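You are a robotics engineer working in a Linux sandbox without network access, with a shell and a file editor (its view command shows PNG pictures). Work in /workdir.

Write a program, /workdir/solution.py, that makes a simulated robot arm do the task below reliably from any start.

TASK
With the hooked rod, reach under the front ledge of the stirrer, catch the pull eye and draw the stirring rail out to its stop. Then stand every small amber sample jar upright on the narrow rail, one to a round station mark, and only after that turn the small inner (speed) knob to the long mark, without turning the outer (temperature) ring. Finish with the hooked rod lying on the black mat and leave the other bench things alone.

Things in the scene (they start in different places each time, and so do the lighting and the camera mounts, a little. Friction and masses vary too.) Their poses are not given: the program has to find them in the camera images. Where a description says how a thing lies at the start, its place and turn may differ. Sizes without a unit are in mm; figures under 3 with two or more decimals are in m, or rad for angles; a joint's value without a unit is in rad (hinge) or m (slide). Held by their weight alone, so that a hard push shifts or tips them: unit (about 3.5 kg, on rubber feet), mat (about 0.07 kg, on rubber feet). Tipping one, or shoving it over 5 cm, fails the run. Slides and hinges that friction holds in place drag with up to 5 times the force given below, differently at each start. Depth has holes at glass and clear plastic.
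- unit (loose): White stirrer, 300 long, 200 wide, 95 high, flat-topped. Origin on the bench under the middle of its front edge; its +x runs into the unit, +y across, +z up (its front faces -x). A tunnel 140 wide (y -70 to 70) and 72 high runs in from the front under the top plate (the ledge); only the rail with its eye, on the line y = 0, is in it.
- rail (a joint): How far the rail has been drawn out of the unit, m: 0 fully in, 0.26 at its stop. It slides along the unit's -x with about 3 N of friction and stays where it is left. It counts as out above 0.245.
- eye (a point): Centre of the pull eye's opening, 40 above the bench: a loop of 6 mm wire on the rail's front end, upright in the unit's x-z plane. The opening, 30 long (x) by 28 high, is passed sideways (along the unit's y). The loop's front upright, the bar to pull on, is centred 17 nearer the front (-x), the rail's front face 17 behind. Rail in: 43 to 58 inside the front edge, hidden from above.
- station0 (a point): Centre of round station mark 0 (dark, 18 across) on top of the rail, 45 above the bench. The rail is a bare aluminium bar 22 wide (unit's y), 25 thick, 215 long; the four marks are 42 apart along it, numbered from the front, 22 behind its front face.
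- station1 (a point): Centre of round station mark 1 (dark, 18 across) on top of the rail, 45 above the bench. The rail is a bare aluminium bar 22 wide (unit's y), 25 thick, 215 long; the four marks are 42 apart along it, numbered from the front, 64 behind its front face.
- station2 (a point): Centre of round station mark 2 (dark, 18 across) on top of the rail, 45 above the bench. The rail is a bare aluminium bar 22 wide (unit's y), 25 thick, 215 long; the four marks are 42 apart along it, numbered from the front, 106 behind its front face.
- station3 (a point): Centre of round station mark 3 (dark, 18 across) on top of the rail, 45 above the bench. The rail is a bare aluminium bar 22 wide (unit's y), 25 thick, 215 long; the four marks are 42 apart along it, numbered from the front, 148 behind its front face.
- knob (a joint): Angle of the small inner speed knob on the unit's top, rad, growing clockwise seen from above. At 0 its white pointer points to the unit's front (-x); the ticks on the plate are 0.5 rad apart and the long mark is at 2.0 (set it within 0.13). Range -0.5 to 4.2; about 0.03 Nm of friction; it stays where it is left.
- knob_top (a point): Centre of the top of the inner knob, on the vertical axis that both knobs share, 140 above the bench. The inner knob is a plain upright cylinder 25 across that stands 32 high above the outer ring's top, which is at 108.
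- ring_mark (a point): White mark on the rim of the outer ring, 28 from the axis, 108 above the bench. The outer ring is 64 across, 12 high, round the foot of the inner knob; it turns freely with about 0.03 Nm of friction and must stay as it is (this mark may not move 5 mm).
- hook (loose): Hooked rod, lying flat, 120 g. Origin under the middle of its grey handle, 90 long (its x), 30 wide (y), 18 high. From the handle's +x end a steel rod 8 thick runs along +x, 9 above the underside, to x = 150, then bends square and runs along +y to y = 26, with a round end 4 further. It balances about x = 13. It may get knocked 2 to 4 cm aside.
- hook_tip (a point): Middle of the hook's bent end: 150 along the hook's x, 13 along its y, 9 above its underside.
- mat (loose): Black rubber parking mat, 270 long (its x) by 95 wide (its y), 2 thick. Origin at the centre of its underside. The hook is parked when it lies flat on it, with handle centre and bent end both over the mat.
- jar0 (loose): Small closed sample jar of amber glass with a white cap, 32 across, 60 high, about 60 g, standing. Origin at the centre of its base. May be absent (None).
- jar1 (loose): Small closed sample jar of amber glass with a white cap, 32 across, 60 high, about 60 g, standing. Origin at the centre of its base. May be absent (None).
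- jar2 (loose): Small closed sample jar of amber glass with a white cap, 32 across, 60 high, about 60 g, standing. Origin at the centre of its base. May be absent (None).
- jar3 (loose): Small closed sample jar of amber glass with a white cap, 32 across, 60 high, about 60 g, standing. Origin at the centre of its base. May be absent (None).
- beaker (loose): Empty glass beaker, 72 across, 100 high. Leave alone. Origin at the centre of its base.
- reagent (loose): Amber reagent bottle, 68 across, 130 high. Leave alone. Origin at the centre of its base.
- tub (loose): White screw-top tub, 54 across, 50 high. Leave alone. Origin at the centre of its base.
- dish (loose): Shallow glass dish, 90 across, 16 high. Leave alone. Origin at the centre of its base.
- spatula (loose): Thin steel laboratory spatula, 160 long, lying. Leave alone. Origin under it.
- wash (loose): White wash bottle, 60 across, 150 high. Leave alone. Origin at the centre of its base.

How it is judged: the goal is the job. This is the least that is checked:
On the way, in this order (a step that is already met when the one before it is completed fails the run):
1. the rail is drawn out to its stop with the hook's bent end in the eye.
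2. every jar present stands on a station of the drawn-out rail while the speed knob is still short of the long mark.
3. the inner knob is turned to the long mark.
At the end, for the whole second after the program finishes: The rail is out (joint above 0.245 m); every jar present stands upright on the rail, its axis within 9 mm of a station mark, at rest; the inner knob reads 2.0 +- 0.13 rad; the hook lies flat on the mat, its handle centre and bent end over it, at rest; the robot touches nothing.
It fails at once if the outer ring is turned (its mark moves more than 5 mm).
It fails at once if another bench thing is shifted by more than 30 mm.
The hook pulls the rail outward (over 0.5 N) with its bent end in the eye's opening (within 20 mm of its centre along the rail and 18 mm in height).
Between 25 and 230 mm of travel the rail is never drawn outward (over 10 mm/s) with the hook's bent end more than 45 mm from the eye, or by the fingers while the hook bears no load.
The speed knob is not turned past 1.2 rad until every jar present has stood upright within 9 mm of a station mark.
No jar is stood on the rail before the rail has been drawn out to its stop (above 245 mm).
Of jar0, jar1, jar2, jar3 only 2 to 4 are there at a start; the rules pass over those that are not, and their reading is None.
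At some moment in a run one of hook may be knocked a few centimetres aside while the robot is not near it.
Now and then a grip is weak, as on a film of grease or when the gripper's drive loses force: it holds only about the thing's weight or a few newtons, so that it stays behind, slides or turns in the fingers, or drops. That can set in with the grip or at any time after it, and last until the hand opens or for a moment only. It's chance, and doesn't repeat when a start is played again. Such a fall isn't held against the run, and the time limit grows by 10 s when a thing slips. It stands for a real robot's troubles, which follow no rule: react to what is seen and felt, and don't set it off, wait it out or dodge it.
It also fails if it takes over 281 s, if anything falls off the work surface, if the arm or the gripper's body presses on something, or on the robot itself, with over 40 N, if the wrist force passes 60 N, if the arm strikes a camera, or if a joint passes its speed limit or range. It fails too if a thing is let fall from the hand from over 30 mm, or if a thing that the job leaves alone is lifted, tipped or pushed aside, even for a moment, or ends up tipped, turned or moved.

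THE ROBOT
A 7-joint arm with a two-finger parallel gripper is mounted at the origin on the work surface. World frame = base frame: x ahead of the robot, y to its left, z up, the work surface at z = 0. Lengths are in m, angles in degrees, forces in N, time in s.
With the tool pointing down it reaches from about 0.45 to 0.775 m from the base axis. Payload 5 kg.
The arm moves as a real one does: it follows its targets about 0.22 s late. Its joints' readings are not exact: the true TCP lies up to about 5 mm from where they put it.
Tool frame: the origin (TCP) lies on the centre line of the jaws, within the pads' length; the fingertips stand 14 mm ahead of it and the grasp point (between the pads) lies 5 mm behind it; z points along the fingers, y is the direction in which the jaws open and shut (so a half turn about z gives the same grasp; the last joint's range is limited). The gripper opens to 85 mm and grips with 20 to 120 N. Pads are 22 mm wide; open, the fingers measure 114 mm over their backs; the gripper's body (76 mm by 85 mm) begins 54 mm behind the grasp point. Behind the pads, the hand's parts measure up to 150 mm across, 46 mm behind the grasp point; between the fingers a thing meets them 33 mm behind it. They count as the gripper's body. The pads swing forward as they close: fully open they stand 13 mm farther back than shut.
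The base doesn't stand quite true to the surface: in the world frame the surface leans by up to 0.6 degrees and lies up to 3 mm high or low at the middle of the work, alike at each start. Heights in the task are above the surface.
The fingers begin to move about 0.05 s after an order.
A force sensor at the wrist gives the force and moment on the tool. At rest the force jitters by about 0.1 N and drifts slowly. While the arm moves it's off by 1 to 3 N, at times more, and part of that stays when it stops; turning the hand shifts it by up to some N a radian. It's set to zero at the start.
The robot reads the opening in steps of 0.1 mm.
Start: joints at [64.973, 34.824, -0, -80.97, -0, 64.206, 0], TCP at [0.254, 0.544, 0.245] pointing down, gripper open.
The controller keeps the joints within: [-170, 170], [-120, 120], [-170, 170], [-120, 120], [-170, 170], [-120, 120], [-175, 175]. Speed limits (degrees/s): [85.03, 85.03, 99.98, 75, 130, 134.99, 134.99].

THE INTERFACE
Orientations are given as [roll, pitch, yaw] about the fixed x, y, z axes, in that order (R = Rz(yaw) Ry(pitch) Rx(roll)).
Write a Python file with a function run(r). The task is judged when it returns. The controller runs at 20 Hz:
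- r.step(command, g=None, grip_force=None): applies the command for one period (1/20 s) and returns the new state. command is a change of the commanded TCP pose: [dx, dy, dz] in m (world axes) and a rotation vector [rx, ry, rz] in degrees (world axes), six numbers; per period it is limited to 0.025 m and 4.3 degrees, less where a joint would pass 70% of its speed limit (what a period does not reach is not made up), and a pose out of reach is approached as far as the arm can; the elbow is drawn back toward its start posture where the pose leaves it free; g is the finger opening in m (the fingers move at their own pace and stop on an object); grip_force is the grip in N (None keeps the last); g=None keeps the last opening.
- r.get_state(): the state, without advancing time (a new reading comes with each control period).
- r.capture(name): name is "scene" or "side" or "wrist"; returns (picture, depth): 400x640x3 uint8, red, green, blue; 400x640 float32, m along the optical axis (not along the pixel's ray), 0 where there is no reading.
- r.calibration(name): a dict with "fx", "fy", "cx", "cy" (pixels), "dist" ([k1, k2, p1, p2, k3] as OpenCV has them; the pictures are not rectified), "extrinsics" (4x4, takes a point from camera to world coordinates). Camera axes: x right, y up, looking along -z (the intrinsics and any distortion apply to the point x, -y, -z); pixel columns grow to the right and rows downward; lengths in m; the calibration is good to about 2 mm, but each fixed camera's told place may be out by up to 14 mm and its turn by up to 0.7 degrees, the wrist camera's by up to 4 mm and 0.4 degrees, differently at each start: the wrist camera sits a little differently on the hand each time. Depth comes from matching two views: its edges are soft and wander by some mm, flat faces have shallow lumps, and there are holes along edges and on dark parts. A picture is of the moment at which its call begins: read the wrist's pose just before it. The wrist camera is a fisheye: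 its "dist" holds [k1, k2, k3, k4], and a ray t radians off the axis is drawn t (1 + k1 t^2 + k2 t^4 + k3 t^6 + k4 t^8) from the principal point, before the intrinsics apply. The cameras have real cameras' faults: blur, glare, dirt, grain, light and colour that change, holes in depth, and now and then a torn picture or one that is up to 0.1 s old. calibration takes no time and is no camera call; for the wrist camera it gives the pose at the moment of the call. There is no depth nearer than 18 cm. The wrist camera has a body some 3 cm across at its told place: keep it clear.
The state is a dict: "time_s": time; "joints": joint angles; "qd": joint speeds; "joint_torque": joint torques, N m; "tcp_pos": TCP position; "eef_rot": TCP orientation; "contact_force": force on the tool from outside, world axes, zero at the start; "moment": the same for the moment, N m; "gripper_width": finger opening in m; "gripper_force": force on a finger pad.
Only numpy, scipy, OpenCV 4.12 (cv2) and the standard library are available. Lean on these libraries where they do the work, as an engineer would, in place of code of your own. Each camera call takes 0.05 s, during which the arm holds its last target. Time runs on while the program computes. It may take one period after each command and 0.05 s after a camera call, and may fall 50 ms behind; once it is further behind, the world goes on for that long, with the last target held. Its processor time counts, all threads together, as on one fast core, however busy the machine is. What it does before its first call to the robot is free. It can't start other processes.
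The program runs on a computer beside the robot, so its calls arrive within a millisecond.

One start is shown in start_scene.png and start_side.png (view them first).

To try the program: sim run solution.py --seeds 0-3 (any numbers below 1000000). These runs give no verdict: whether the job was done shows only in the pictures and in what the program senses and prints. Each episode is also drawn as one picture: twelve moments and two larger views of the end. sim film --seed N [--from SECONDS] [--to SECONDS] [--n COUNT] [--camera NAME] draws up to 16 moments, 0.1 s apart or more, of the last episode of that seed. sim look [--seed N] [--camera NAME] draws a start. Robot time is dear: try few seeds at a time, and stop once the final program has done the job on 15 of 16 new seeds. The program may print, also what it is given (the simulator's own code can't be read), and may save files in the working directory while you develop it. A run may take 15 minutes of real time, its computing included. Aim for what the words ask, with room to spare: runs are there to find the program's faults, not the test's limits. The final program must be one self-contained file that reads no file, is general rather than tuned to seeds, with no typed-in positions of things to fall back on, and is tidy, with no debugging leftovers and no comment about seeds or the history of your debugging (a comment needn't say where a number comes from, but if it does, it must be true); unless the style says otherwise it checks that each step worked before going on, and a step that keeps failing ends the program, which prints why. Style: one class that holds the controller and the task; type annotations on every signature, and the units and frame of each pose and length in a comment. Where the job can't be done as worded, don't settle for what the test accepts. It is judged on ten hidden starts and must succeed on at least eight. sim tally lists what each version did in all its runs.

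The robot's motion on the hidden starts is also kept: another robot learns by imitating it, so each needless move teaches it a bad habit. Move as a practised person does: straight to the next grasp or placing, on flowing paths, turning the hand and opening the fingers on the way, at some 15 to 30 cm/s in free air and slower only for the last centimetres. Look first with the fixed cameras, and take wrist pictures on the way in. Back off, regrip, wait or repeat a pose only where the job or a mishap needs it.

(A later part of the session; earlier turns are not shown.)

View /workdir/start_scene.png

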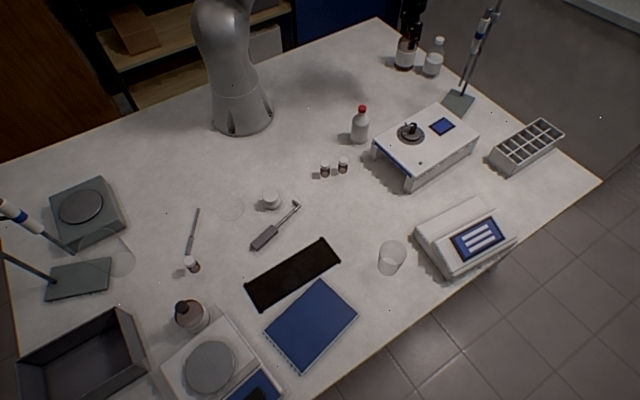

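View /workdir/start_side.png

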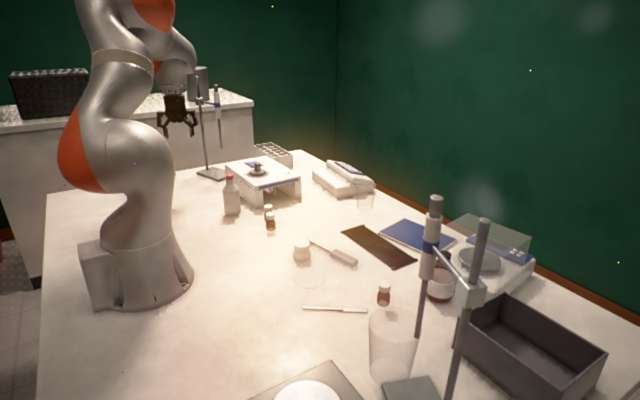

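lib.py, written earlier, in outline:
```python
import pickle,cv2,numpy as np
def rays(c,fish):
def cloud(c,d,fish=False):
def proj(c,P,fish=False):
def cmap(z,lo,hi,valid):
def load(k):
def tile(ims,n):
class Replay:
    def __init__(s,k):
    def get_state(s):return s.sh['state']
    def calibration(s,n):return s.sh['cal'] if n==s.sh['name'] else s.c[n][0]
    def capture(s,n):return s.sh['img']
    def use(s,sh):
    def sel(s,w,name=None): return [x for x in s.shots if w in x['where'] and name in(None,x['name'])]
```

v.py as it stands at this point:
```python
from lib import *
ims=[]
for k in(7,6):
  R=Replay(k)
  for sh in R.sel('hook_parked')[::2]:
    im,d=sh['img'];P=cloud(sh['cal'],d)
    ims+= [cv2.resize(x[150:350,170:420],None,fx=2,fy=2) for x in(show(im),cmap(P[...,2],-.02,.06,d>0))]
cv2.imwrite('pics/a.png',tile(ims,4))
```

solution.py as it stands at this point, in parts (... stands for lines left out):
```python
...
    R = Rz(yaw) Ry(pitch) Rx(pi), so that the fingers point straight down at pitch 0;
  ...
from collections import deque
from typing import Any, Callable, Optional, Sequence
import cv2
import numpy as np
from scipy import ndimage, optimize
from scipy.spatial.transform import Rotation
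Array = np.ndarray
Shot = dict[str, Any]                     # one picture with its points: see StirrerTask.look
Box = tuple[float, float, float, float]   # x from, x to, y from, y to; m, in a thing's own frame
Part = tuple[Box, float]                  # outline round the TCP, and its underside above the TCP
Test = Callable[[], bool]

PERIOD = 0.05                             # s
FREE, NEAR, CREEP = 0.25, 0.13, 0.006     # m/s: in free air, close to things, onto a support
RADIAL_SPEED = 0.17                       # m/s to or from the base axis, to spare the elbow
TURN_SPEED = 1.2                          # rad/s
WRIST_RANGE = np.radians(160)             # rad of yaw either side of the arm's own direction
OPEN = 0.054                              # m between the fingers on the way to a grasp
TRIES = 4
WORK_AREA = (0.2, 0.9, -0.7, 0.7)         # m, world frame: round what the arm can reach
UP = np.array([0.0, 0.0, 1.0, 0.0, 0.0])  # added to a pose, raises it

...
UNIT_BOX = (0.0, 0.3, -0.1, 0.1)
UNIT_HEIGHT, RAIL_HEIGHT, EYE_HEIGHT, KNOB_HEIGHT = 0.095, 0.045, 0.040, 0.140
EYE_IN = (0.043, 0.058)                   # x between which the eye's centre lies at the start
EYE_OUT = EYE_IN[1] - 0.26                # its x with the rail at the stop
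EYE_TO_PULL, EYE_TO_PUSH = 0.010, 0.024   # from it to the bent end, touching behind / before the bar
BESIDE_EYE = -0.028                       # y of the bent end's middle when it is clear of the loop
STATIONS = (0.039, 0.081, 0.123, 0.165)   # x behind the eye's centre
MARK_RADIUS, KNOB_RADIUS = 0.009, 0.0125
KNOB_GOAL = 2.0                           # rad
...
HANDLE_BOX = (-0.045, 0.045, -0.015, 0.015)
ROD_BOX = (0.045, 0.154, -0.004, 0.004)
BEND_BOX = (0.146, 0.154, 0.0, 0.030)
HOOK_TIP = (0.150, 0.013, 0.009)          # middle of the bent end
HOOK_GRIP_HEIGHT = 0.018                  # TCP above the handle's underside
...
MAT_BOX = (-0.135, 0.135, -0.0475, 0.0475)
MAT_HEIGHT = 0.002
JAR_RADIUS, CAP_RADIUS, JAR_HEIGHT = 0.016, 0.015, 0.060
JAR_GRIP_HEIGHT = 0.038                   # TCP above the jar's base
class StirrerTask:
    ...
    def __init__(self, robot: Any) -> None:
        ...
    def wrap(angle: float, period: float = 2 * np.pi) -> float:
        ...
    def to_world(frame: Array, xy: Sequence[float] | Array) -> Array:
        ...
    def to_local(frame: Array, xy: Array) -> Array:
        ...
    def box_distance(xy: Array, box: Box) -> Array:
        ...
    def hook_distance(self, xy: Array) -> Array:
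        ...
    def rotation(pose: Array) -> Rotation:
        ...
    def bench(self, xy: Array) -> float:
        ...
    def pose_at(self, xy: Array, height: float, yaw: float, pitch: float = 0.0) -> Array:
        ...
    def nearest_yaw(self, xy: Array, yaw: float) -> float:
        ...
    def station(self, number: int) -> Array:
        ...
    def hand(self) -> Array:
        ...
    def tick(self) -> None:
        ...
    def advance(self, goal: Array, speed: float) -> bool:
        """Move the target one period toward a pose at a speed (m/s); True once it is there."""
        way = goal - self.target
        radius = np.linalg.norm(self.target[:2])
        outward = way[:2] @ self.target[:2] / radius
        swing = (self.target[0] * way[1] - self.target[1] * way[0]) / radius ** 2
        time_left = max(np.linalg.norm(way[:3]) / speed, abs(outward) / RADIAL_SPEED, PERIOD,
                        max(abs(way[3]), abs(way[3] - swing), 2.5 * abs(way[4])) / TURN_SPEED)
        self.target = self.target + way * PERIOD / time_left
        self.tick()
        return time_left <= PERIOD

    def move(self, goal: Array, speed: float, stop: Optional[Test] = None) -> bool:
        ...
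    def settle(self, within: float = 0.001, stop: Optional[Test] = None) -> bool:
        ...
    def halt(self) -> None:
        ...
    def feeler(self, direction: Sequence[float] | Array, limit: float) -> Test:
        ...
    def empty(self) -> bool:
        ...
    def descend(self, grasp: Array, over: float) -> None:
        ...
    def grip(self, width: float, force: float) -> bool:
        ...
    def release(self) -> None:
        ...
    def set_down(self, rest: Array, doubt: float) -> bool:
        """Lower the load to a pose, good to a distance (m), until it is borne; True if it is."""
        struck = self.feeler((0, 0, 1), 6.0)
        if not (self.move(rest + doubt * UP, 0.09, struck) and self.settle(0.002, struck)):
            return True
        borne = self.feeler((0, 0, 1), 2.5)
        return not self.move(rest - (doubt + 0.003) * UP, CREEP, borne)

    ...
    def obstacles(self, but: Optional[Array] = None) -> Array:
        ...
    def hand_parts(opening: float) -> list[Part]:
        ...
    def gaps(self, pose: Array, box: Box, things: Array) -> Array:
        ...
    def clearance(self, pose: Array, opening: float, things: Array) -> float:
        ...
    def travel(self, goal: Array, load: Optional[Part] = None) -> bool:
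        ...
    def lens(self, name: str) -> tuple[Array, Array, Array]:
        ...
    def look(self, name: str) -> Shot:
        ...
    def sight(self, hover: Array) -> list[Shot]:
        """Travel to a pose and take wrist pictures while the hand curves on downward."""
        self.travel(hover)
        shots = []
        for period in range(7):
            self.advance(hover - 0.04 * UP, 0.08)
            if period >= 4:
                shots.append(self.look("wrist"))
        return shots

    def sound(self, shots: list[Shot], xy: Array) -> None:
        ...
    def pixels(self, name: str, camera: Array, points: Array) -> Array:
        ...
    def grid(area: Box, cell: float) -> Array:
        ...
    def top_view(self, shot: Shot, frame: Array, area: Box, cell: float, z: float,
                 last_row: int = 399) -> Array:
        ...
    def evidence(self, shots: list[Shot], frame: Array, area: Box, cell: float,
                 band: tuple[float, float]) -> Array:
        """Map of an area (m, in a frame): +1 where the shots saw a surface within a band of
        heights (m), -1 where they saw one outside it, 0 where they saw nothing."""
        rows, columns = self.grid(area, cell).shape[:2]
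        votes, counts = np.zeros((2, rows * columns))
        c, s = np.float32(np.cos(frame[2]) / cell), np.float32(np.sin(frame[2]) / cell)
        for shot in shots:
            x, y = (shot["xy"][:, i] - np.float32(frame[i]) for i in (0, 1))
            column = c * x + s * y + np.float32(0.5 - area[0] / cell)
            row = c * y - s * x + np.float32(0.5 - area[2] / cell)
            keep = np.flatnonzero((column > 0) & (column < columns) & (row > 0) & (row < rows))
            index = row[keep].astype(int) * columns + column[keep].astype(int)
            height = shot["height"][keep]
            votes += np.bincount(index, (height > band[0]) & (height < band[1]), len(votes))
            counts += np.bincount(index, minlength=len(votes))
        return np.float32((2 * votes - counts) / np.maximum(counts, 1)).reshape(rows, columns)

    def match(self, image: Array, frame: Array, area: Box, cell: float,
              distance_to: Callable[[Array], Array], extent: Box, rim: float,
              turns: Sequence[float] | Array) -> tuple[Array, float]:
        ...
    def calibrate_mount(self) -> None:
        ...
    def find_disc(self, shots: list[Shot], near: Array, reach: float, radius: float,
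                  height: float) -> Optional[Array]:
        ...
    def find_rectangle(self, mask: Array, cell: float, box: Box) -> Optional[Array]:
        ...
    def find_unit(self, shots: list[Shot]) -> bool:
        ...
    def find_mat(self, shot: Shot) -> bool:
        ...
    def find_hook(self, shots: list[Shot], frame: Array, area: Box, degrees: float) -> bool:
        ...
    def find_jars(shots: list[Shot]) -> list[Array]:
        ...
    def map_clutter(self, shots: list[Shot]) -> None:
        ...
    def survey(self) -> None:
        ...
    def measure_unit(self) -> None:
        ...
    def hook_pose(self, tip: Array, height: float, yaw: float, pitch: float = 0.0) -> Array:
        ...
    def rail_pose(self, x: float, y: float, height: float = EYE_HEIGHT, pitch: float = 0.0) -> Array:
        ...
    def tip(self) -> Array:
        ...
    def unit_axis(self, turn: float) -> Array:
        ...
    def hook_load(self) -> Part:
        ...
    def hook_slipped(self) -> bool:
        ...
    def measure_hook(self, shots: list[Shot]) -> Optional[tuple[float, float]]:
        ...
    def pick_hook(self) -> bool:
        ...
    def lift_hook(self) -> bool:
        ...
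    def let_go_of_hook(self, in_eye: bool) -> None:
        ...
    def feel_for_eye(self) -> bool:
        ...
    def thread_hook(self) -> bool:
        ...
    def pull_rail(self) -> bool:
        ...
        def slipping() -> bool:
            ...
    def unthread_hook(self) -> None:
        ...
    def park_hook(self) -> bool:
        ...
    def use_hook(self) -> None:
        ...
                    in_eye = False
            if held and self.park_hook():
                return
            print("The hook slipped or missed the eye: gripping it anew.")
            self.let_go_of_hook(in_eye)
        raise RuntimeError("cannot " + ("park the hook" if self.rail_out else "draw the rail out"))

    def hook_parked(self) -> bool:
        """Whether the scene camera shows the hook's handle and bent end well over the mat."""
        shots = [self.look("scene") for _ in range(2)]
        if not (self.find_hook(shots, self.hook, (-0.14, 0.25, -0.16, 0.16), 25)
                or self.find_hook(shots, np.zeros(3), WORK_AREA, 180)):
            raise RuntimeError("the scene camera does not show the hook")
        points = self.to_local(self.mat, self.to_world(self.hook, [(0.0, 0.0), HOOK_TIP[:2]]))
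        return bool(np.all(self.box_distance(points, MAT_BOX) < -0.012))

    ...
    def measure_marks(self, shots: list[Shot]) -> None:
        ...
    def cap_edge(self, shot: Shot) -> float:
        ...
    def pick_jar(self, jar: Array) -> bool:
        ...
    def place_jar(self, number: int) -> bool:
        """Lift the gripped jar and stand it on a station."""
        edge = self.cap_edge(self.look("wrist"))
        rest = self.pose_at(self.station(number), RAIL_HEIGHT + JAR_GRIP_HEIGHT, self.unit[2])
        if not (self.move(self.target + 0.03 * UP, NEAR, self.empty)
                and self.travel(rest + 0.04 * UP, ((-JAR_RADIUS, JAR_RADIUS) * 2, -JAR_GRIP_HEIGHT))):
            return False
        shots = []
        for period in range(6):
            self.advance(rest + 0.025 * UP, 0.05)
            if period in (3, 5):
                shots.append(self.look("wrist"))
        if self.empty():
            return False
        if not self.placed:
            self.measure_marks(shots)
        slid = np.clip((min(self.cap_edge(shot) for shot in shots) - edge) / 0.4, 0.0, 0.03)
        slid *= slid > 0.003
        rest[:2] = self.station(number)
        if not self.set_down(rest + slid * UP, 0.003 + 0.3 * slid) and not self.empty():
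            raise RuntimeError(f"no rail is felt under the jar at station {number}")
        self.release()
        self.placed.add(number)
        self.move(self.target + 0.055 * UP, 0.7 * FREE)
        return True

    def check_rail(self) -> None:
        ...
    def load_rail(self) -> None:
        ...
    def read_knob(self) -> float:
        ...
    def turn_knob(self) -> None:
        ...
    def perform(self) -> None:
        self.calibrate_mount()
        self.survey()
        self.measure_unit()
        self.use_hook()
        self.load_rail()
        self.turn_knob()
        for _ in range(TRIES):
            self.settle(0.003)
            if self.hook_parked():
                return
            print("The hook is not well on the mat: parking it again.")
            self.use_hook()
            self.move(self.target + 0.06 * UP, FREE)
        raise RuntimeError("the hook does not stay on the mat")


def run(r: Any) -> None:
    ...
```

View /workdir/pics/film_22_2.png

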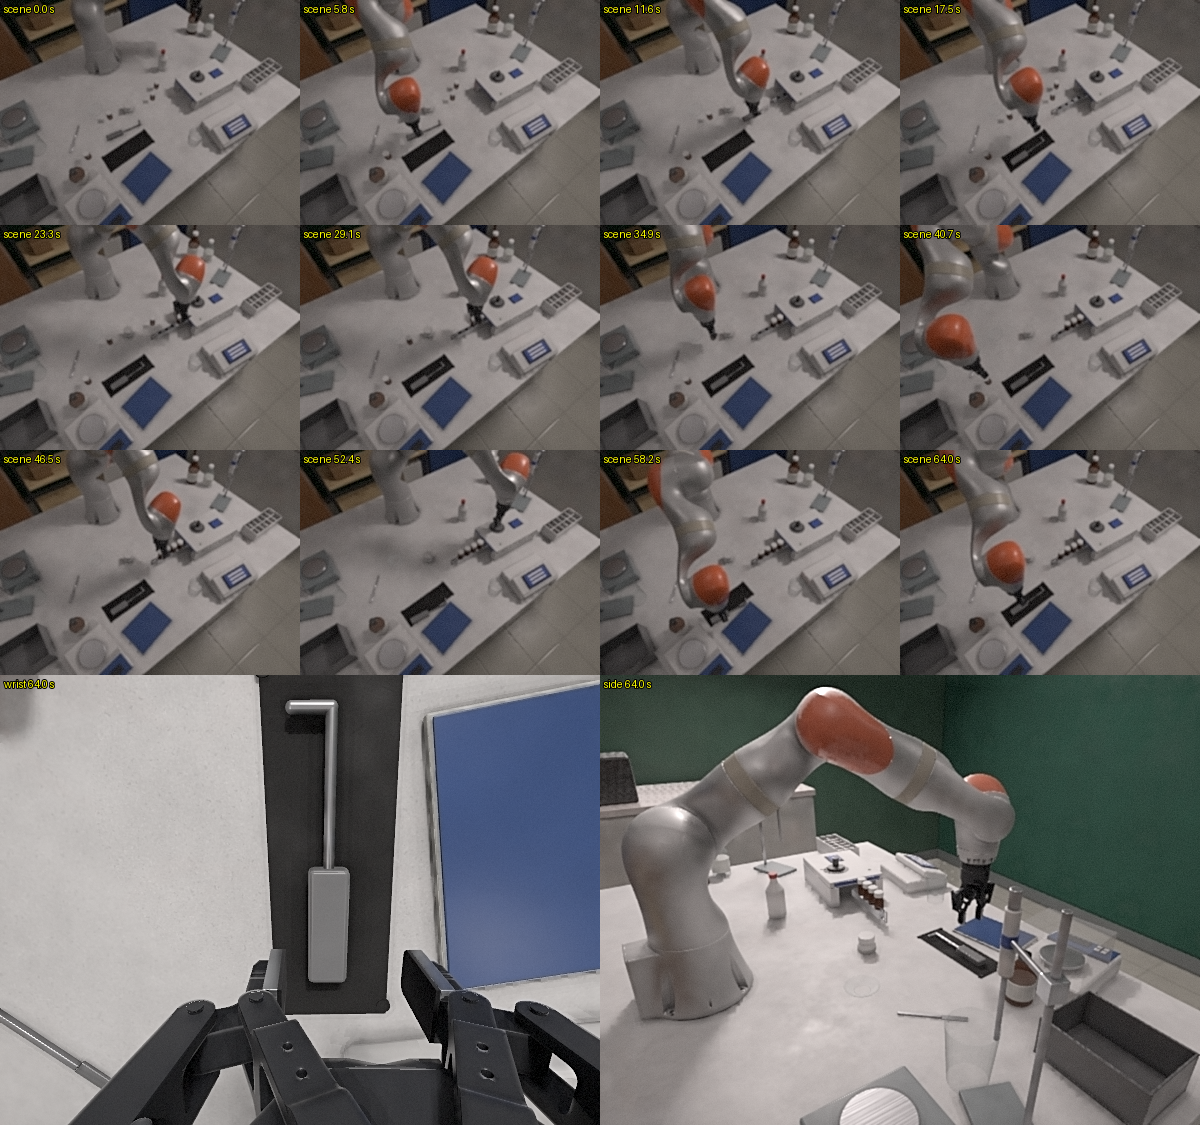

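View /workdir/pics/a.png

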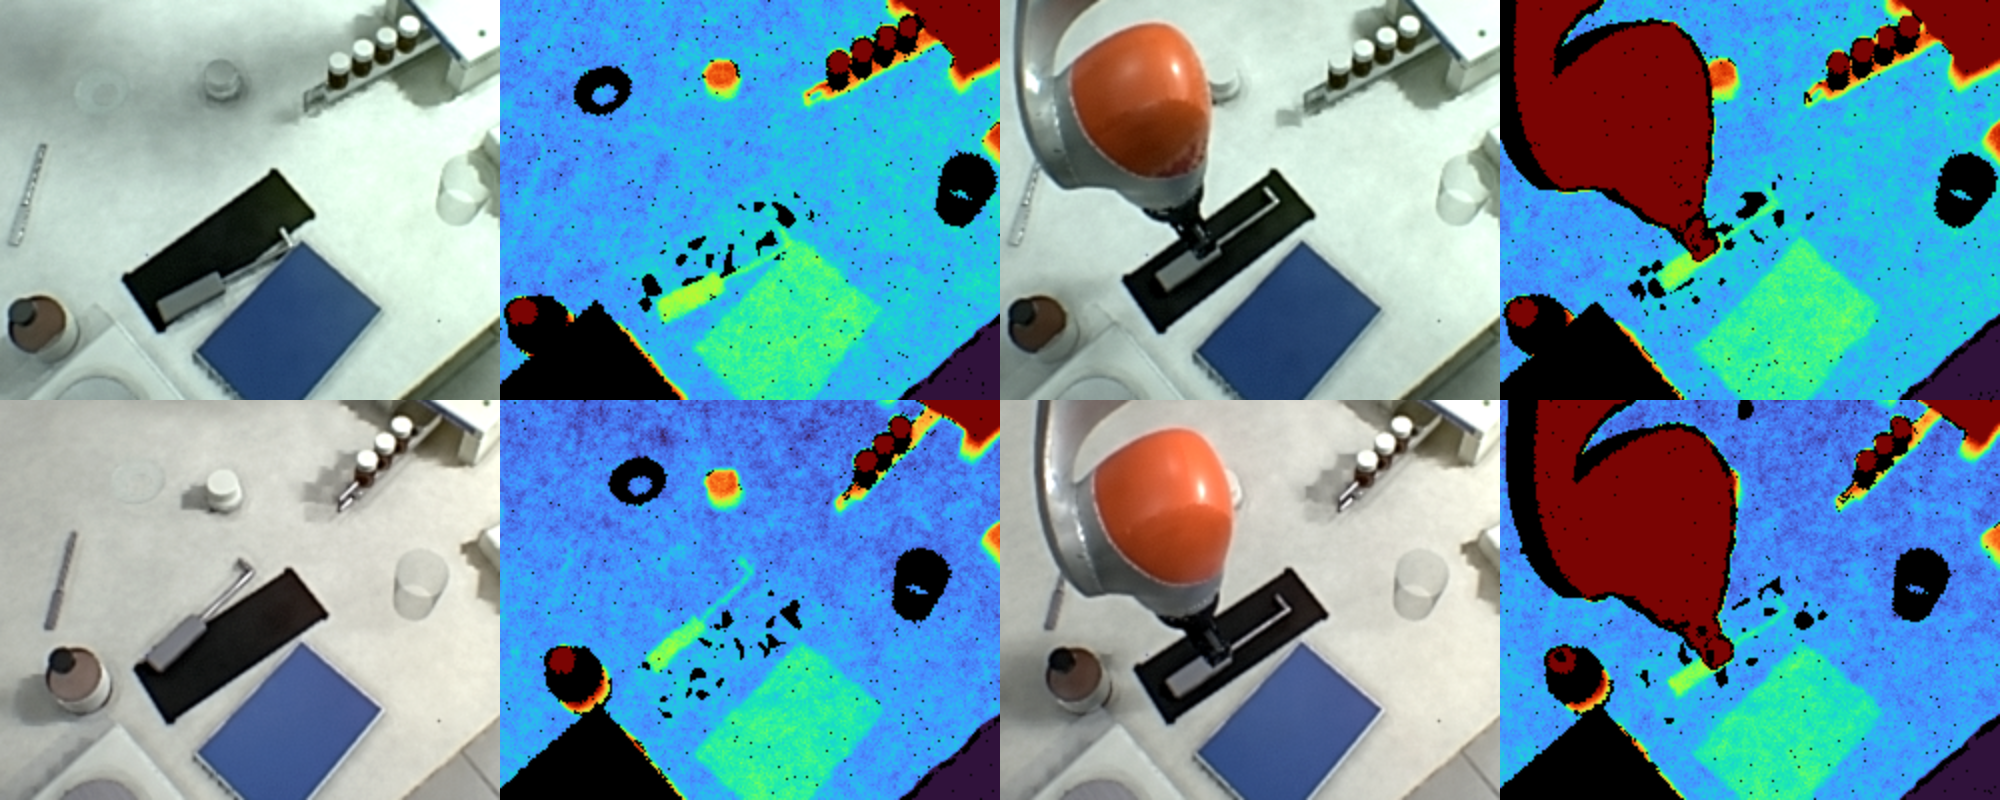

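```bash
cd /workdir; python3 - <<'E'
s=open('solution.py').read()
s=s.replace('''heights (m), -1 where they saw one outside it, 0 where they saw nothing."""''','''heights (m), -1 where they saw one outside it, 0 where they saw nothing.
        What is far above the band, such as the arm, is left out."""''')
s=s.replace('''            keep = np.flatnonzero((column > 0) & (column < columns) & (row > 0) & (row < rows))
''','''            keep = np.flatnonzero((column > 0) & (column < columns) & (row > 0) & (row < rows)
                                  & (shot["height"] < band[1] + 0.04))
''')
s=s.replace('''RADIAL_SPEED = 0.17                       # m/s to or from the base axis, to spare the elbow
''','''RADIAL_SPEED = 0.28                       # m/s to or from the base axis, times sin(elbow angle / 2)
''')
s=s.replace('''        time_left = max(np.linalg.norm(way[:3]) / speed, abs(outward) / RADIAL_SPEED, PERIOD,
''','''        radial_speed = RADIAL_SPEED * max(abs(np.sin(np.radians(self.state["joints"][3]) / 2)), 0.2)
        time_left = max(np.linalg.norm(way[:3]) / speed, abs(outward) / radial_speed, PERIOD,
''')
open('solution.py','w').write(s)
E
cat > v.py <<'E'
from lib import *
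import solution as S
for k in(0,1,2,3,4,5,6,7):
  R=Replay(k);t=R.t
  shots=[R.use(x) for x in R.sel('survey')]
  t.find_unit(shots);u0=t.unit.copy();out=[]
  for lo in(.085,.09):
    area=(-.03,.33,-.13,.13);im=t.evidence(shots,u0,area,.002,(lo,.14))
    f,sc=t.match(im,u0,area,.002,lambda xy:t.box_distance(xy,S.UNIT_BOX),(-.01,.31,-.11,.11),.01,np.radians(np.arange(-1.5,1.6,.5)))
    out+=[(f-u0)*1e3,round(sc,2)]
  print(k,*out,'wrist',(R.shots[-1]['task']['unit']-u0)*1e3)
  if k>5:
    print('  hook',[ (R.t.hook_parked.__name__, (lambda sh:(t.find_hook(sh,t.hook,(-0.14, 0.25, -0.16, 0.16), 25),t.to_local(t.mat,t.hook[:2])))([R.use(x) for x in R.sel('hook_parked')[-2:]]))])
log=Replay(7).log
T=np.array([l[0]['time_s'] for l in log]);P=np.array([l[0]['tcp_pos'] for l in log]);V=np.linalg.norm(np.diff(P,axis=0),axis=1)/np.diff(T)
im=np.full((900,1900,3),255,np.uint8)
for r in range(2):
  m=(T[1:]>r*27)&(T[1:]<r*27+27);x=(T[1:][m]-r*27)*70
  for y,c in((V[m],(0,0,255)),(P[1:,2][m],(255,0,0)),(np.array([l[0]['gripper_width'] for l in log])[1:][m],(0,160,0))):
    cv2.polylines(im,[np.c_[x,430+r*450-y*1400].astype(np.int32)],False,c)
  for s in range(27):cv2.putText(im,str(s+r*27),(s*70,445+r*450),0,.4,(0,0,0))
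  for v in(0,.1,.2,.3):im[int(430+r*450-v*1400)]=200
cv2.imwrite('pics/a.png',im)
E
python3 v.py
```

View /workdir/pics/a.png

```text
0 [ 0.3802 -5.9879  0.    ] 0.31 [ 1.9704 -1.9608 17.4533] 0.28 wrist [ 2.5029 -7.8572  0.    ]
1 [ 2.144  -1.8448  0.    ] 0.31 [0. 0. 0.] 0.27 wrist [ 9.4983 -6.3073  0.    ]
2 [ 1.9719 -0.3342  0.    ] 0.33 [ 1.6377 -2.3061  0.    ] 0.29 wrist [18.7161 -9.2578  0.    ]
3 [ 3.7759 -1.124  26.1799] 0.31 [ 1.8422 -0.0818 17.4533] 0.26 wrist [11.9404  4.4655 13.9626]
4 [2.3107 1.6311 0.    ] 0.33 [ 1.6311 -2.3107  0.    ] 0.31 wrist [19.0296 -7.34    0.    ]
5 [-0.0881 -1.9981  0.    ] 0.35 [-0.0881 -1.9981  0.    ] 0.28 wrist [ 3.7317 -6.1705  0.    ]
6 [ 0.3981 -1.96    0.    ] 0.3 [0. 0. 0.] 0.26 wrist [ 7.8552 -3.5065  0.    ]
  hook [('hook_parked', (True, array([-0.063 , -0.0105])))]
7 [ 1.8407 -2.1475  0.    ] 0.33 [0.1534 1.9941 0.    ] 0.27 wrist [ 10.8909 -14.8791   0.    ]
  hook [('hook_parked', (True, array([-0.063 , -0.0105])))]
```

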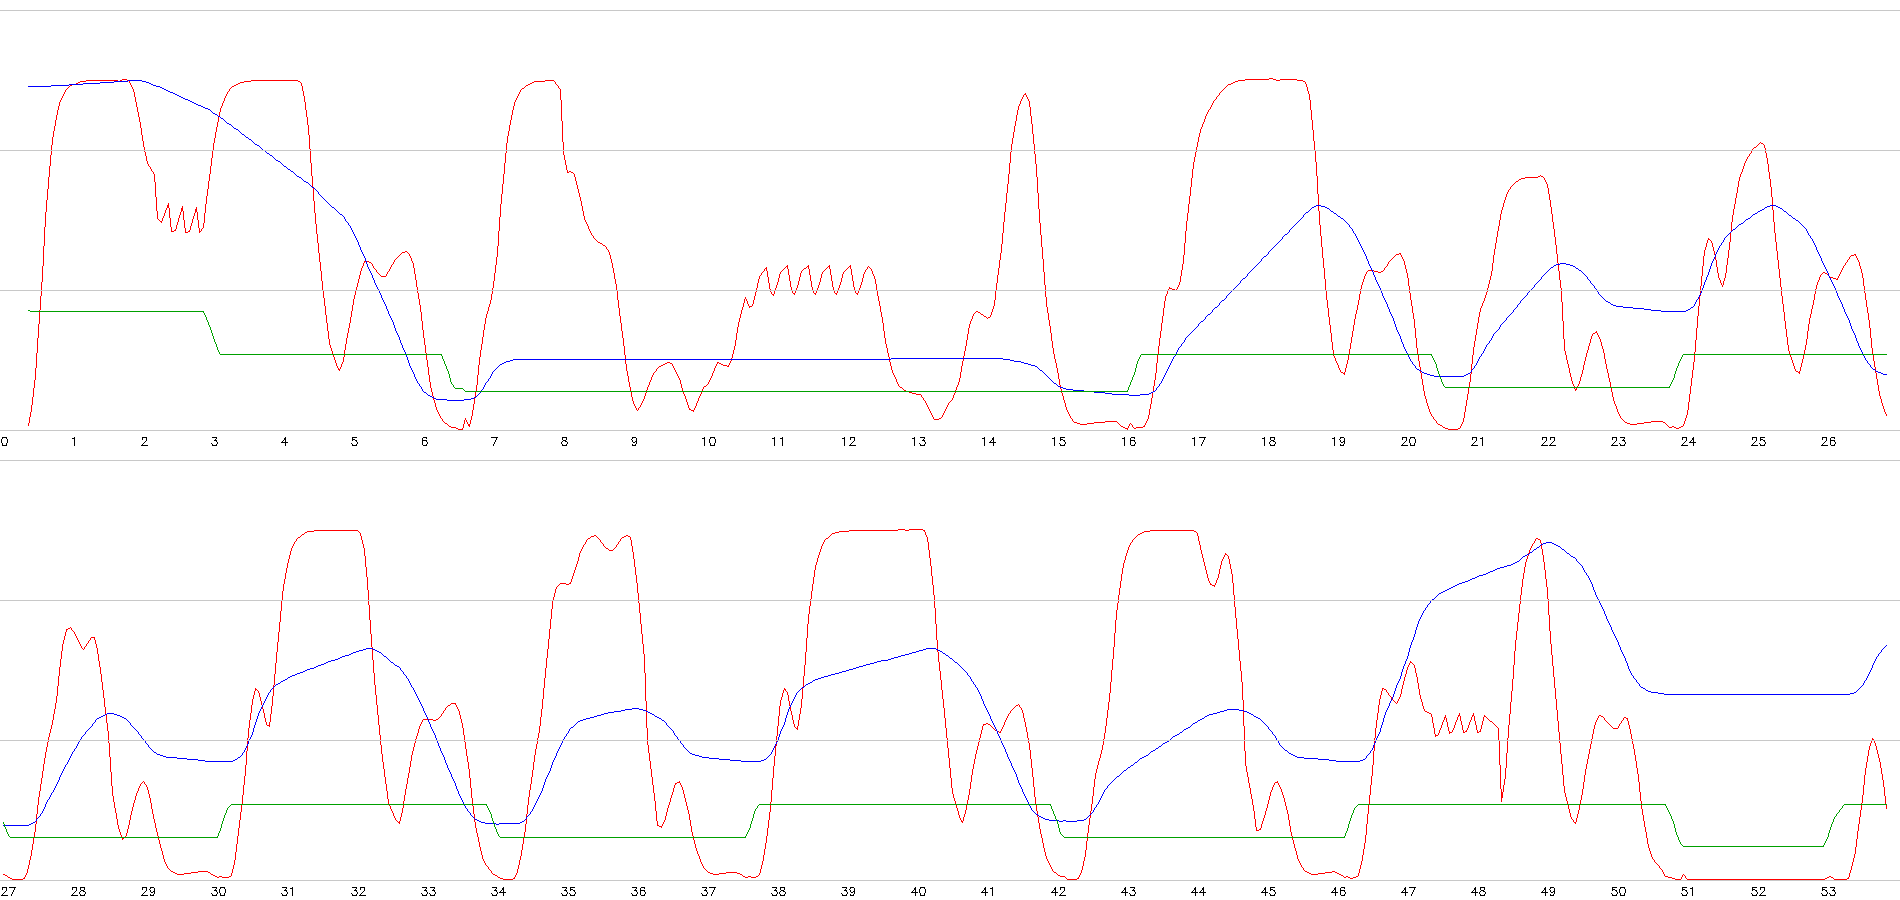

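```bash
cd /workdir; rm data/s[1-5]_* ; python3 - <<'E'
s=open('solution.py').read()
s=s.replace('''        for period in range(7):
            self.advance(hover - 0.04 * UP, 0.08)
            if period >= 4:
''','''        for period in range(8):
            self.advance(hover - 0.04 * UP, 0.1)
            if period in (3, 5, 7):
''')
s=s.replace("0.25, 0.13, 0.006 ","0.25, 0.13, 0.008 ")
s=s.replace('''            self.advance(rest + 0.025 * UP, 0.05)
            if period in (3, 5):
''','''            self.advance(rest + 0.018 * UP, 0.075)
            if period == 5 or (period == 3 and not self.placed):
''')
s=s.replace("0.003 + 0.3 * slid","0.0025 + 0.3 * slid").replace("rest - (doubt + 0.003) * UP","rest - (doubt + 0.004) * UP")
open('solution.py','w').write(s)
s=open('trace.txt').read()
s=s.replace("'none' if x is None else (a[4],(t.to_local(t.unit,x)-t.to_local(t.unit,a[1][:2]))*1e3))","'none' if x is None else ('%.3f'%a[4],((t.to_local(t.unit,x)-t.to_local(t.unit,a[1][:2]))*1e3).round(0)))")
open('trace.txt','w').write(s)
E
cat solution.py rec.txt trace.txt > dev.py; time sim run dev.py --seeds 4-11
```

```text
seed 4: ran (47.88 s, 0.18 s of it while the program computed)
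  peaks (forces smoothed over 0.04 s; joint_speed as a share of its limit): {'wrist_N': 22.64, 'joint_speed': 0.55}
  printed:
    saving 10
    [0.3] survey (3, array([ 0.0267, -0.7276, -4.0246]))
    [4.6] measure_hook (array([ 0.009, -0.   ]), array([ 0.5191, -0.213 ,  1.5708]))
    [13.2] pull_rail (True, 'eye -205.1', 'drag 4.0', 'peak 16.0')
    [15.8] set_down (True, 'dz 2.2 doubt 5.0 F 21')
    [18.3] find_disc ('0.060', array([3., 7.]))
    [18.4] measure_marks (True, array([2.5, 1. ]))
    [20.9] measure_marks (True, array([-0.75, -0.5 ]))
    [22.1] set_down (True, 'dz 0.7 doubt 2.5 F 17')
    [24.5] find_disc ('0.060', array([-24.,  19.]))
    [30.3] set_down (True, 'dz -2.2 doubt 4.3 F 20')
    [33.3] find_disc ('0.060', array([ 0., 12.]))
    [38.4] set_down (True, 'dz 0.7 doubt 2.5 F 15')
    [40.3] find_disc ('0.105', array([0., 0.]))
    [40.3] find_disc ('0.105', array([0., 0.]))
    [40.4] find_disc ('0.105', array([-0.,  1.]))
    [41.7] find_disc ('0.140', array([-3., -1.]))
    [42.9] read_knob 0.049
    [45.7] read_knob 1.983
    [46.6] hook_parked (True, array([-63. ,  -6.5,  87. ,   6.5]))
seed 5: stopped at 58.20 s: the force at the wrist passed 60 N (58.2 s, 0.16 s of it while the program computed)
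  peaks (forces smoothed over 0.04 s; joint_speed as a share of its limit): {'wrist_N': 62.33, 'joint_speed': 0.61}
  printed:
    saving 11
    [0.4] survey (4, array([-1.7177, -1.5555, -2.6652]))
    [4.7] measure_hook (array([ 0.009, -0.   ]), array([ 0.5691, -0.186 ,  1.6057]))
    [13.1] pull_rail (True, 'eye -203.9', 'drag 4.7', 'peak 12.1')
    [15.7] set_down (True, 'dz 2.1 doubt 5.0 F 14')
    [18.6] find_disc ('0.060', array([6., 5.]))
    [18.7] measure_marks (True, array([ 1. , -0.5]))
    [21.4] measure_marks (True, array([0., 0.]))
    [22.6] set_down (True, 'dz 0.3 doubt 2.5 F 11')
    [24.5] find_disc ('0.060', array([5., 5.]))
    [28.5] set_down (True, 'dz 0.7 doubt 2.5 F 12')
    [31.3] find_disc ('0.060', array([ 0., 10.]))
    [36.3] set_down (True, 'dz 1.9 doubt 5.2 F 16')
    [39.6] find_disc ('0.060', array([ 0., 10.]))
    [44.9] set_down (True, 'dz 0.6 doubt 2.5 F 2')
    [46.8] find_disc ('0.105', array([-1.,  0.]))
    [46.9] find_disc ('0.105', array([0., 0.]))
    [46.9] find_disc ('0.105', array([0., 0.]))
    [47.0] find_disc ('0.105', array([0., 0.]))
    [48.3] find_disc ('0.140', array([-8., -4.]))
    [49.5] read_knob 0.049
    [52.3] read_knob 1.998
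    [53.2] hook_parked (False, array([-77.6564, -63.9249,  63.8678, -12.545 ]))
    [53.2] The hook is not well on the mat: parking it again.
    [56.5] measure_hook (array([ 0.0101, -0.    ]), array([ 0.7225, -0.2824,  1.8064]))
seed 6: ran (54.18 s, 0.28 s of it while the program computed)
  peaks (forces smoothed over 0.04 s; joint_speed as a share of its limit): {'wrist_N': 19.3, 'joint_speed': 0.54}
  printed:
    saving 9
    [0.4] survey (3, array([ 0.8999, -1.9437,  2.1836]))
    [4.7] measure_hook (array([ 0.009, -0.   ]), array([ 0.58  , -0.1561,  1.8326]))
    [7.0] The hook slipped or missed the eye: gripping it anew.
    [8.8] measure_hook (array([ 0.009, -0.   ]), array([ 0.5799, -0.1565,  1.8216]))
    [11.0] The hook slipped or missed the eye: gripping it anew.
    [12.8] measure_hook (array([ 0.009, -0.   ]), array([ 0.5798, -0.1568,  1.8131]))
    [21.0] pull_rail (True, 'eye -206.3', 'drag 6.5', 'peak 12.4')
    [23.4] set_down (True, 'dz 2.0 doubt 5.0 F 14')
    [26.3] find_disc ('0.060', array([6., 6.]))
    [26.4] measure_marks (True, array([2.5, 0.5]))
    [29.1] measure_marks (True, array([-0.25, -0.25]))
    [30.3] set_down (True, 'dz 0.4 doubt 2.5 F 17')
    [33.0] find_disc ('0.060', array([ 1., 11.]))
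    [37.7] set_down (True, 'dz 0.8 doubt 2.5 F 15')
    [40.6] find_disc ('0.060', array([-2., 13.]))
    [45.5] set_down (True, 'dz 0.6 doubt 2.5 F 8')
    [47.4] find_disc ('0.105', array([-0.,  1.]))
    [47.4] find_disc ('0.105', array([0., 0.]))
    [47.5] find_disc ('0.105', array([-0.,  1.]))
    [48.8] find_disc ('0.140', array([-5., -4.]))
    [50.0] read_knob 0.28
    in _main
        def _main(t): t.perform()
                      ~~~~~~~~~^^
      File "/workdir/dev.py", line 998, in perform
        self.turn_knob()
        ~~~~~~~~~~~~~~^^
      File "/workdir/dev.py", line 976, in turn_knob
        turn = KNOB_GOAL - self.read_knob()
                           ~~~~~~~~~~~~~~^^
      File "/workdir/dev.py", line 1046, in g
        pre=(self.eye,self.rail_y); x=f(self,*a,**k); m=show(self,a,x,pre)
                                      ~^^^^^^^^^^^^^
      File "/workdir/dev.py", line 960, in read_knob
        raise RuntimeError("cannot read the knob's pointer")
    RuntimeError: cannot read the knob's pointer
seed 7: ran (36.45 s, 0.2 s of it while the program computed)
  peaks (forces smoothed over 0.04 s; joint_speed as a share of its limit): {'wrist_N': 24.85, 'joint_speed': 0.36}
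  printed:
    saving 8
    [0.4] survey (2, array([0.9519, 0.436 , 0.0657]))
    [4.8] measure_hook (array([ 0.009, -0.   ]), array([ 0.5126, -0.1518,  1.6057]))
    [13.1] pull_rail (True, 'eye -206.1', 'drag 5.3', 'peak 14.8')
    [15.8] set_down (True, 'dz 1.8 doubt 5.0 F 23')
    [17.8] find_disc ('0.060', array([2., 4.]))
    [17.9] measure_marks (False, array([0., 0.]))
    [21.6] measure_marks (True, array([ 1.75, -1.  ]))
    [22.8] set_down (True, 'dz 0.3 doubt 2.5 F 11')
    [25.6] find_disc ('0.060', array([2., 4.]))
    [30.5] set_down (True, 'dz 0.0 doubt 2.5 F 15')
    [32.2] find_disc ('0.105', array([0., 0.]))
    [32.3] find_disc ('0.105', array([1., 0.]))
    [33.8] find_disc ('0.140', array([-6., -0.]))
    in _main
        def _main(t): t.perform()
                      ~~~~~~~~~^^
      File "/workdir/dev.py", line 998, in perform
        self.turn_knob()
        ~~~~~~~~~~~~~~^^
      File "/workdir/dev.py", line 976, in turn_knob
        turn = KNOB_GOAL - self.read_knob()
                           ~~~~~~~~~~~~~~^^
      File "/workdir/dev.py", line 1046, in g
        pre=(self.eye,self.rail_y); x=f(self,*a,**k); m=show(self,a,x,pre)
                                      ~^^^^^^^^^^^^^
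      File "/workdir/dev.py", line 960, in read_knob
        raise RuntimeError("cannot read the knob's pointer")
    RuntimeError: cannot read the knob's pointer
seed 8: ran (32.67 s, 0.12 s of it while the program computed)
  peaks (forces smoothed over 0.04 s; joint_speed as a share of its limit): {'wrist_N': 25.86, 'joint_speed': 0.51}
  printed:
    saving 12
    [0.3] survey (3, array([1.9028, 0.7513, 0.2919]))
    [4.9] measure_hook (array([ 0.009, -0.   ]), array([ 0.5394, -0.2394,  1.5184]))
    [14.1] pull_rail (True, 'eye -211.3', 'drag 12.6', 'peak 13.6')
    [16.9] set_down (True, 'dz 1.5 doubt 5.0 F 24')
    [19.6] find_disc ('0.060', array([6., 7.]))
    [19.7] measure_marks (True, array([ 3. , -1.5]))
    [22.5] measure_marks (True, array([-0.5,  0.5]))
    [23.6] set_down (True, 'dz 0.7 doubt 2.5 F 11')
    [25.2] find_disc ('0.060', array([5., 3.]))
    [31.4] set_down (False, 'dz -11.5 doubt 9.7 F -1')
    ile "/workdir/dev.py", line 1040, in run
        try: _main(t)
             ~~~~~^^^
      File "/workdir/dev.py", line 1042, in _main
        def _main(t): t.perform()
                      ~~~~~~~~~^^
      File "/workdir/dev.py", line 997, in perform
        self.load_rail()
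        ~~~~~~~~~~~~~~^^
      File "/workdir/dev.py", line 935, in load_rail
        if not (gripped and self.place_jar(number)):
                            ~~~~~~~~~~~~~~^^^^^^^^
      File "/workdir/dev.py", line 892, in place_jar
        raise RuntimeError(f"no rail is felt under the jar at station {number}")
    RuntimeError: no rail is felt under the jar at station 1
seed 9: ran (56.58 s, 0.13 s of it while the program computed)
  peaks (forces smoothed over 0.04 s; joint_speed as a share of its limit): {'wrist_N': 24.12, 'joint_speed': 0.48}
  printed:
    saving 13
    [0.3] survey (3, array([ 0.8885, -2.2779,  0.3581]))
    [4.6] measure_hook (array([ 0.009, -0.   ]), array([ 0.5133, -0.166 ,  1.8064]))
    [13.5] pull_rail (True, 'eye -206.0', 'drag 12.7', 'peak 15.0')
    [16.2] set_down (True, 'dz 2.4 doubt 5.0 F 14')
    [18.8] find_disc ('0.060', array([3., 3.]))
    [18.8] measure_marks (True, array([ 1. , -0.5]))
    [21.7] measure_marks (True, array([ 0.25, -0.25]))
    [22.8] set_down (True, 'dz 0.7 doubt 2.5 F 10')
    [25.8] find_disc ('0.060', array([1., 7.]))
    [30.9] set_down (True, 'dz 1.0 doubt 2.5 F 10')
    [34.0] find_disc ('0.060', array([0., 5.]))
    [39.1] set_down (True, 'dz 1.1 doubt 2.5 F 10')
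    [41.0] find_disc ('0.105', array([0., 0.]))
    [41.1] find_disc ('0.105', array([0., 0.]))
    [41.1] find_disc ('0.105', array([0., 0.]))
    [42.5] find_disc ('0.140', array([-7., -4.]))
    [43.7] read_knob 0.527
    [46.1] read_knob 2.021
    [47.0] hook_parked (False, array([-100.271 ,   35.4935,   45.1927,   74.3432]))
    [47.0] The hook is not well on the mat: parking it again.
    [50.1] measure_hook (array([ 0.0108, -0.    ]), array([ 0.6133, -0.2707,  1.7715]))
    [53.9] set_down (True, 'dz 0.2 doubt 5.0 F 19')
    [55.3] hook_parked (True, array([-63. ,  -6.5,  87. ,   6.5]))
seed 10: ran (29.56 s, 0.26 s of it while the program computed)
  peaks (forces smoothed over 0.04 s; joint_speed as a share of its limit): {'wrist_N': 20.84, 'joint_speed': 0.53}
  printed:
    saving 14
    [0.5] survey (2, array([ 3.1874,  1.7755, -2.5825]))
    [4.8] measure_hook (array([ 0.009, -0.   ]), array([ 0.5542, -0.144 ,  1.7802]))
    [13.2] pull_rail (True, 'eye -206.2', 'drag 6.9', 'peak 13.2')
    [15.8] set_down (True, 'dz 2.2 doubt 5.0 F 19')
    [19.0] find_disc ('0.060', array([5., 5.]))
    [19.0] measure_marks (True, array([ 2.5, -1. ]))
    [21.9] measure_marks (True, array([-1.5,  0. ]))
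    [23.0] set_down (True, 'dz 1.1 doubt 2.5 F 11')
    [24.8] find_disc ('0.060', array([2., 5.]))
    [27.1] A jar was missed or lost: looking for it again.
    Traceback (most recent call last):
      File "/workdir/dev.py", line 1040, in run
        try: _main(t)
             ~~~~~^^^
      File "/workdir/dev.py", line 1042, in _main
        def _main(t): t.perform()
                      ~~~~~~~~~^^
      File "/workdir/dev.py", line 997, in perform
        self.load_rail()
        ~~~~~~~~~~~~~~^^
      File "/workdir/dev.py", line 928, in load_rail
        raise RuntimeError("a jar is missing")
    RuntimeError: a jar is missing
seed 11: ran (54.22 s, 0.32 s of it while the program computed)
  peaks (forces smoothed over 0.04 s; joint_speed as a share of its limit): {'wrist_N': 22.2, 'joint_speed': 0.51}
  printed:
    saving 15
    [0.5] survey (3, array([ 4.0753, -1.7048, -1.9248]))
    [4.9] measure_hook (array([ 0.009, -0.   ]), array([ 0.5222, -0.227 ,  1.5097]))
    [14.0] pull_rail (True, 'eye -206.3', 'drag 6.8', 'peak 15.3')
    [16.7] set_down (True, 'dz 1.8 doubt 5.0 F 21')
    [19.6] find_disc ('0.060', array([3., 9.]))
    [19.7] measure_marks (True, array([2. , 0.5]))
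    [22.5] measure_marks (True, array([ 0.25, -0.25]))
    [23.8] set_down (True, 'dz -0.1 doubt 2.5 F 15')
    [25.7] find_disc ('0.060', array([3., 8.]))
    [29.8] set_down (True, 'dz 0.4 doubt 2.5 F 17')
    [32.3] find_disc ('0.060', array([ 0., 12.]))
    [36.9] set_down (True, 'dz 1.0 doubt 2.5 F 12')
    [38.8] find_disc ('0.105', array([ 0., -1.]))
    [38.8] find_disc ('0.105', array([ 0., -1.]))
    [38.9] find_disc ('0.105', array([1., 0.]))
    [40.2] find_disc ('0.140', array([-7., -1.]))
    [41.4] read_knob 0.544
    [43.9] read_knob 1.992
    [44.7] hook_parked (False, array([-19.3935,   6.6228, 128.9027,  32.6467]))
    [44.7] The hook is not well on the mat: parking it again.
    [47.8] measure_hook (array([ 0.0109, -0.    ]), array([ 0.6029, -0.2148,  1.6392]))
    [51.5] set_down (True, 'dz -0.2 doubt 5.0 F 20')
    [52.9] hook_parked (True, array([-59. , -14.5,  91. ,  -1.5]))
seed 4 drawn, picture: /workdir/pics/film_30_4.png
seed 5 drawn, picture: /workdir/pics/film_30_5.png
seed 6 drawn, picture: /workdir/pics/film_30_6.png
seed 7 drawn, picture: /workdir/pics/film_30_7.png
seed 8 drawn, picture: /workdir/pics/film_30_8.png
seed 9 drawn, picture: /workdir/pics/film_30_9.png
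seed 10 drawn, picture: /workdir/pics/film_30_10.png
seed 11 drawn, picture: /workdir/pics/film_30_11.png
8 run

real	4m54.565s
user	0m0.045s
sys	0m0.004s
```

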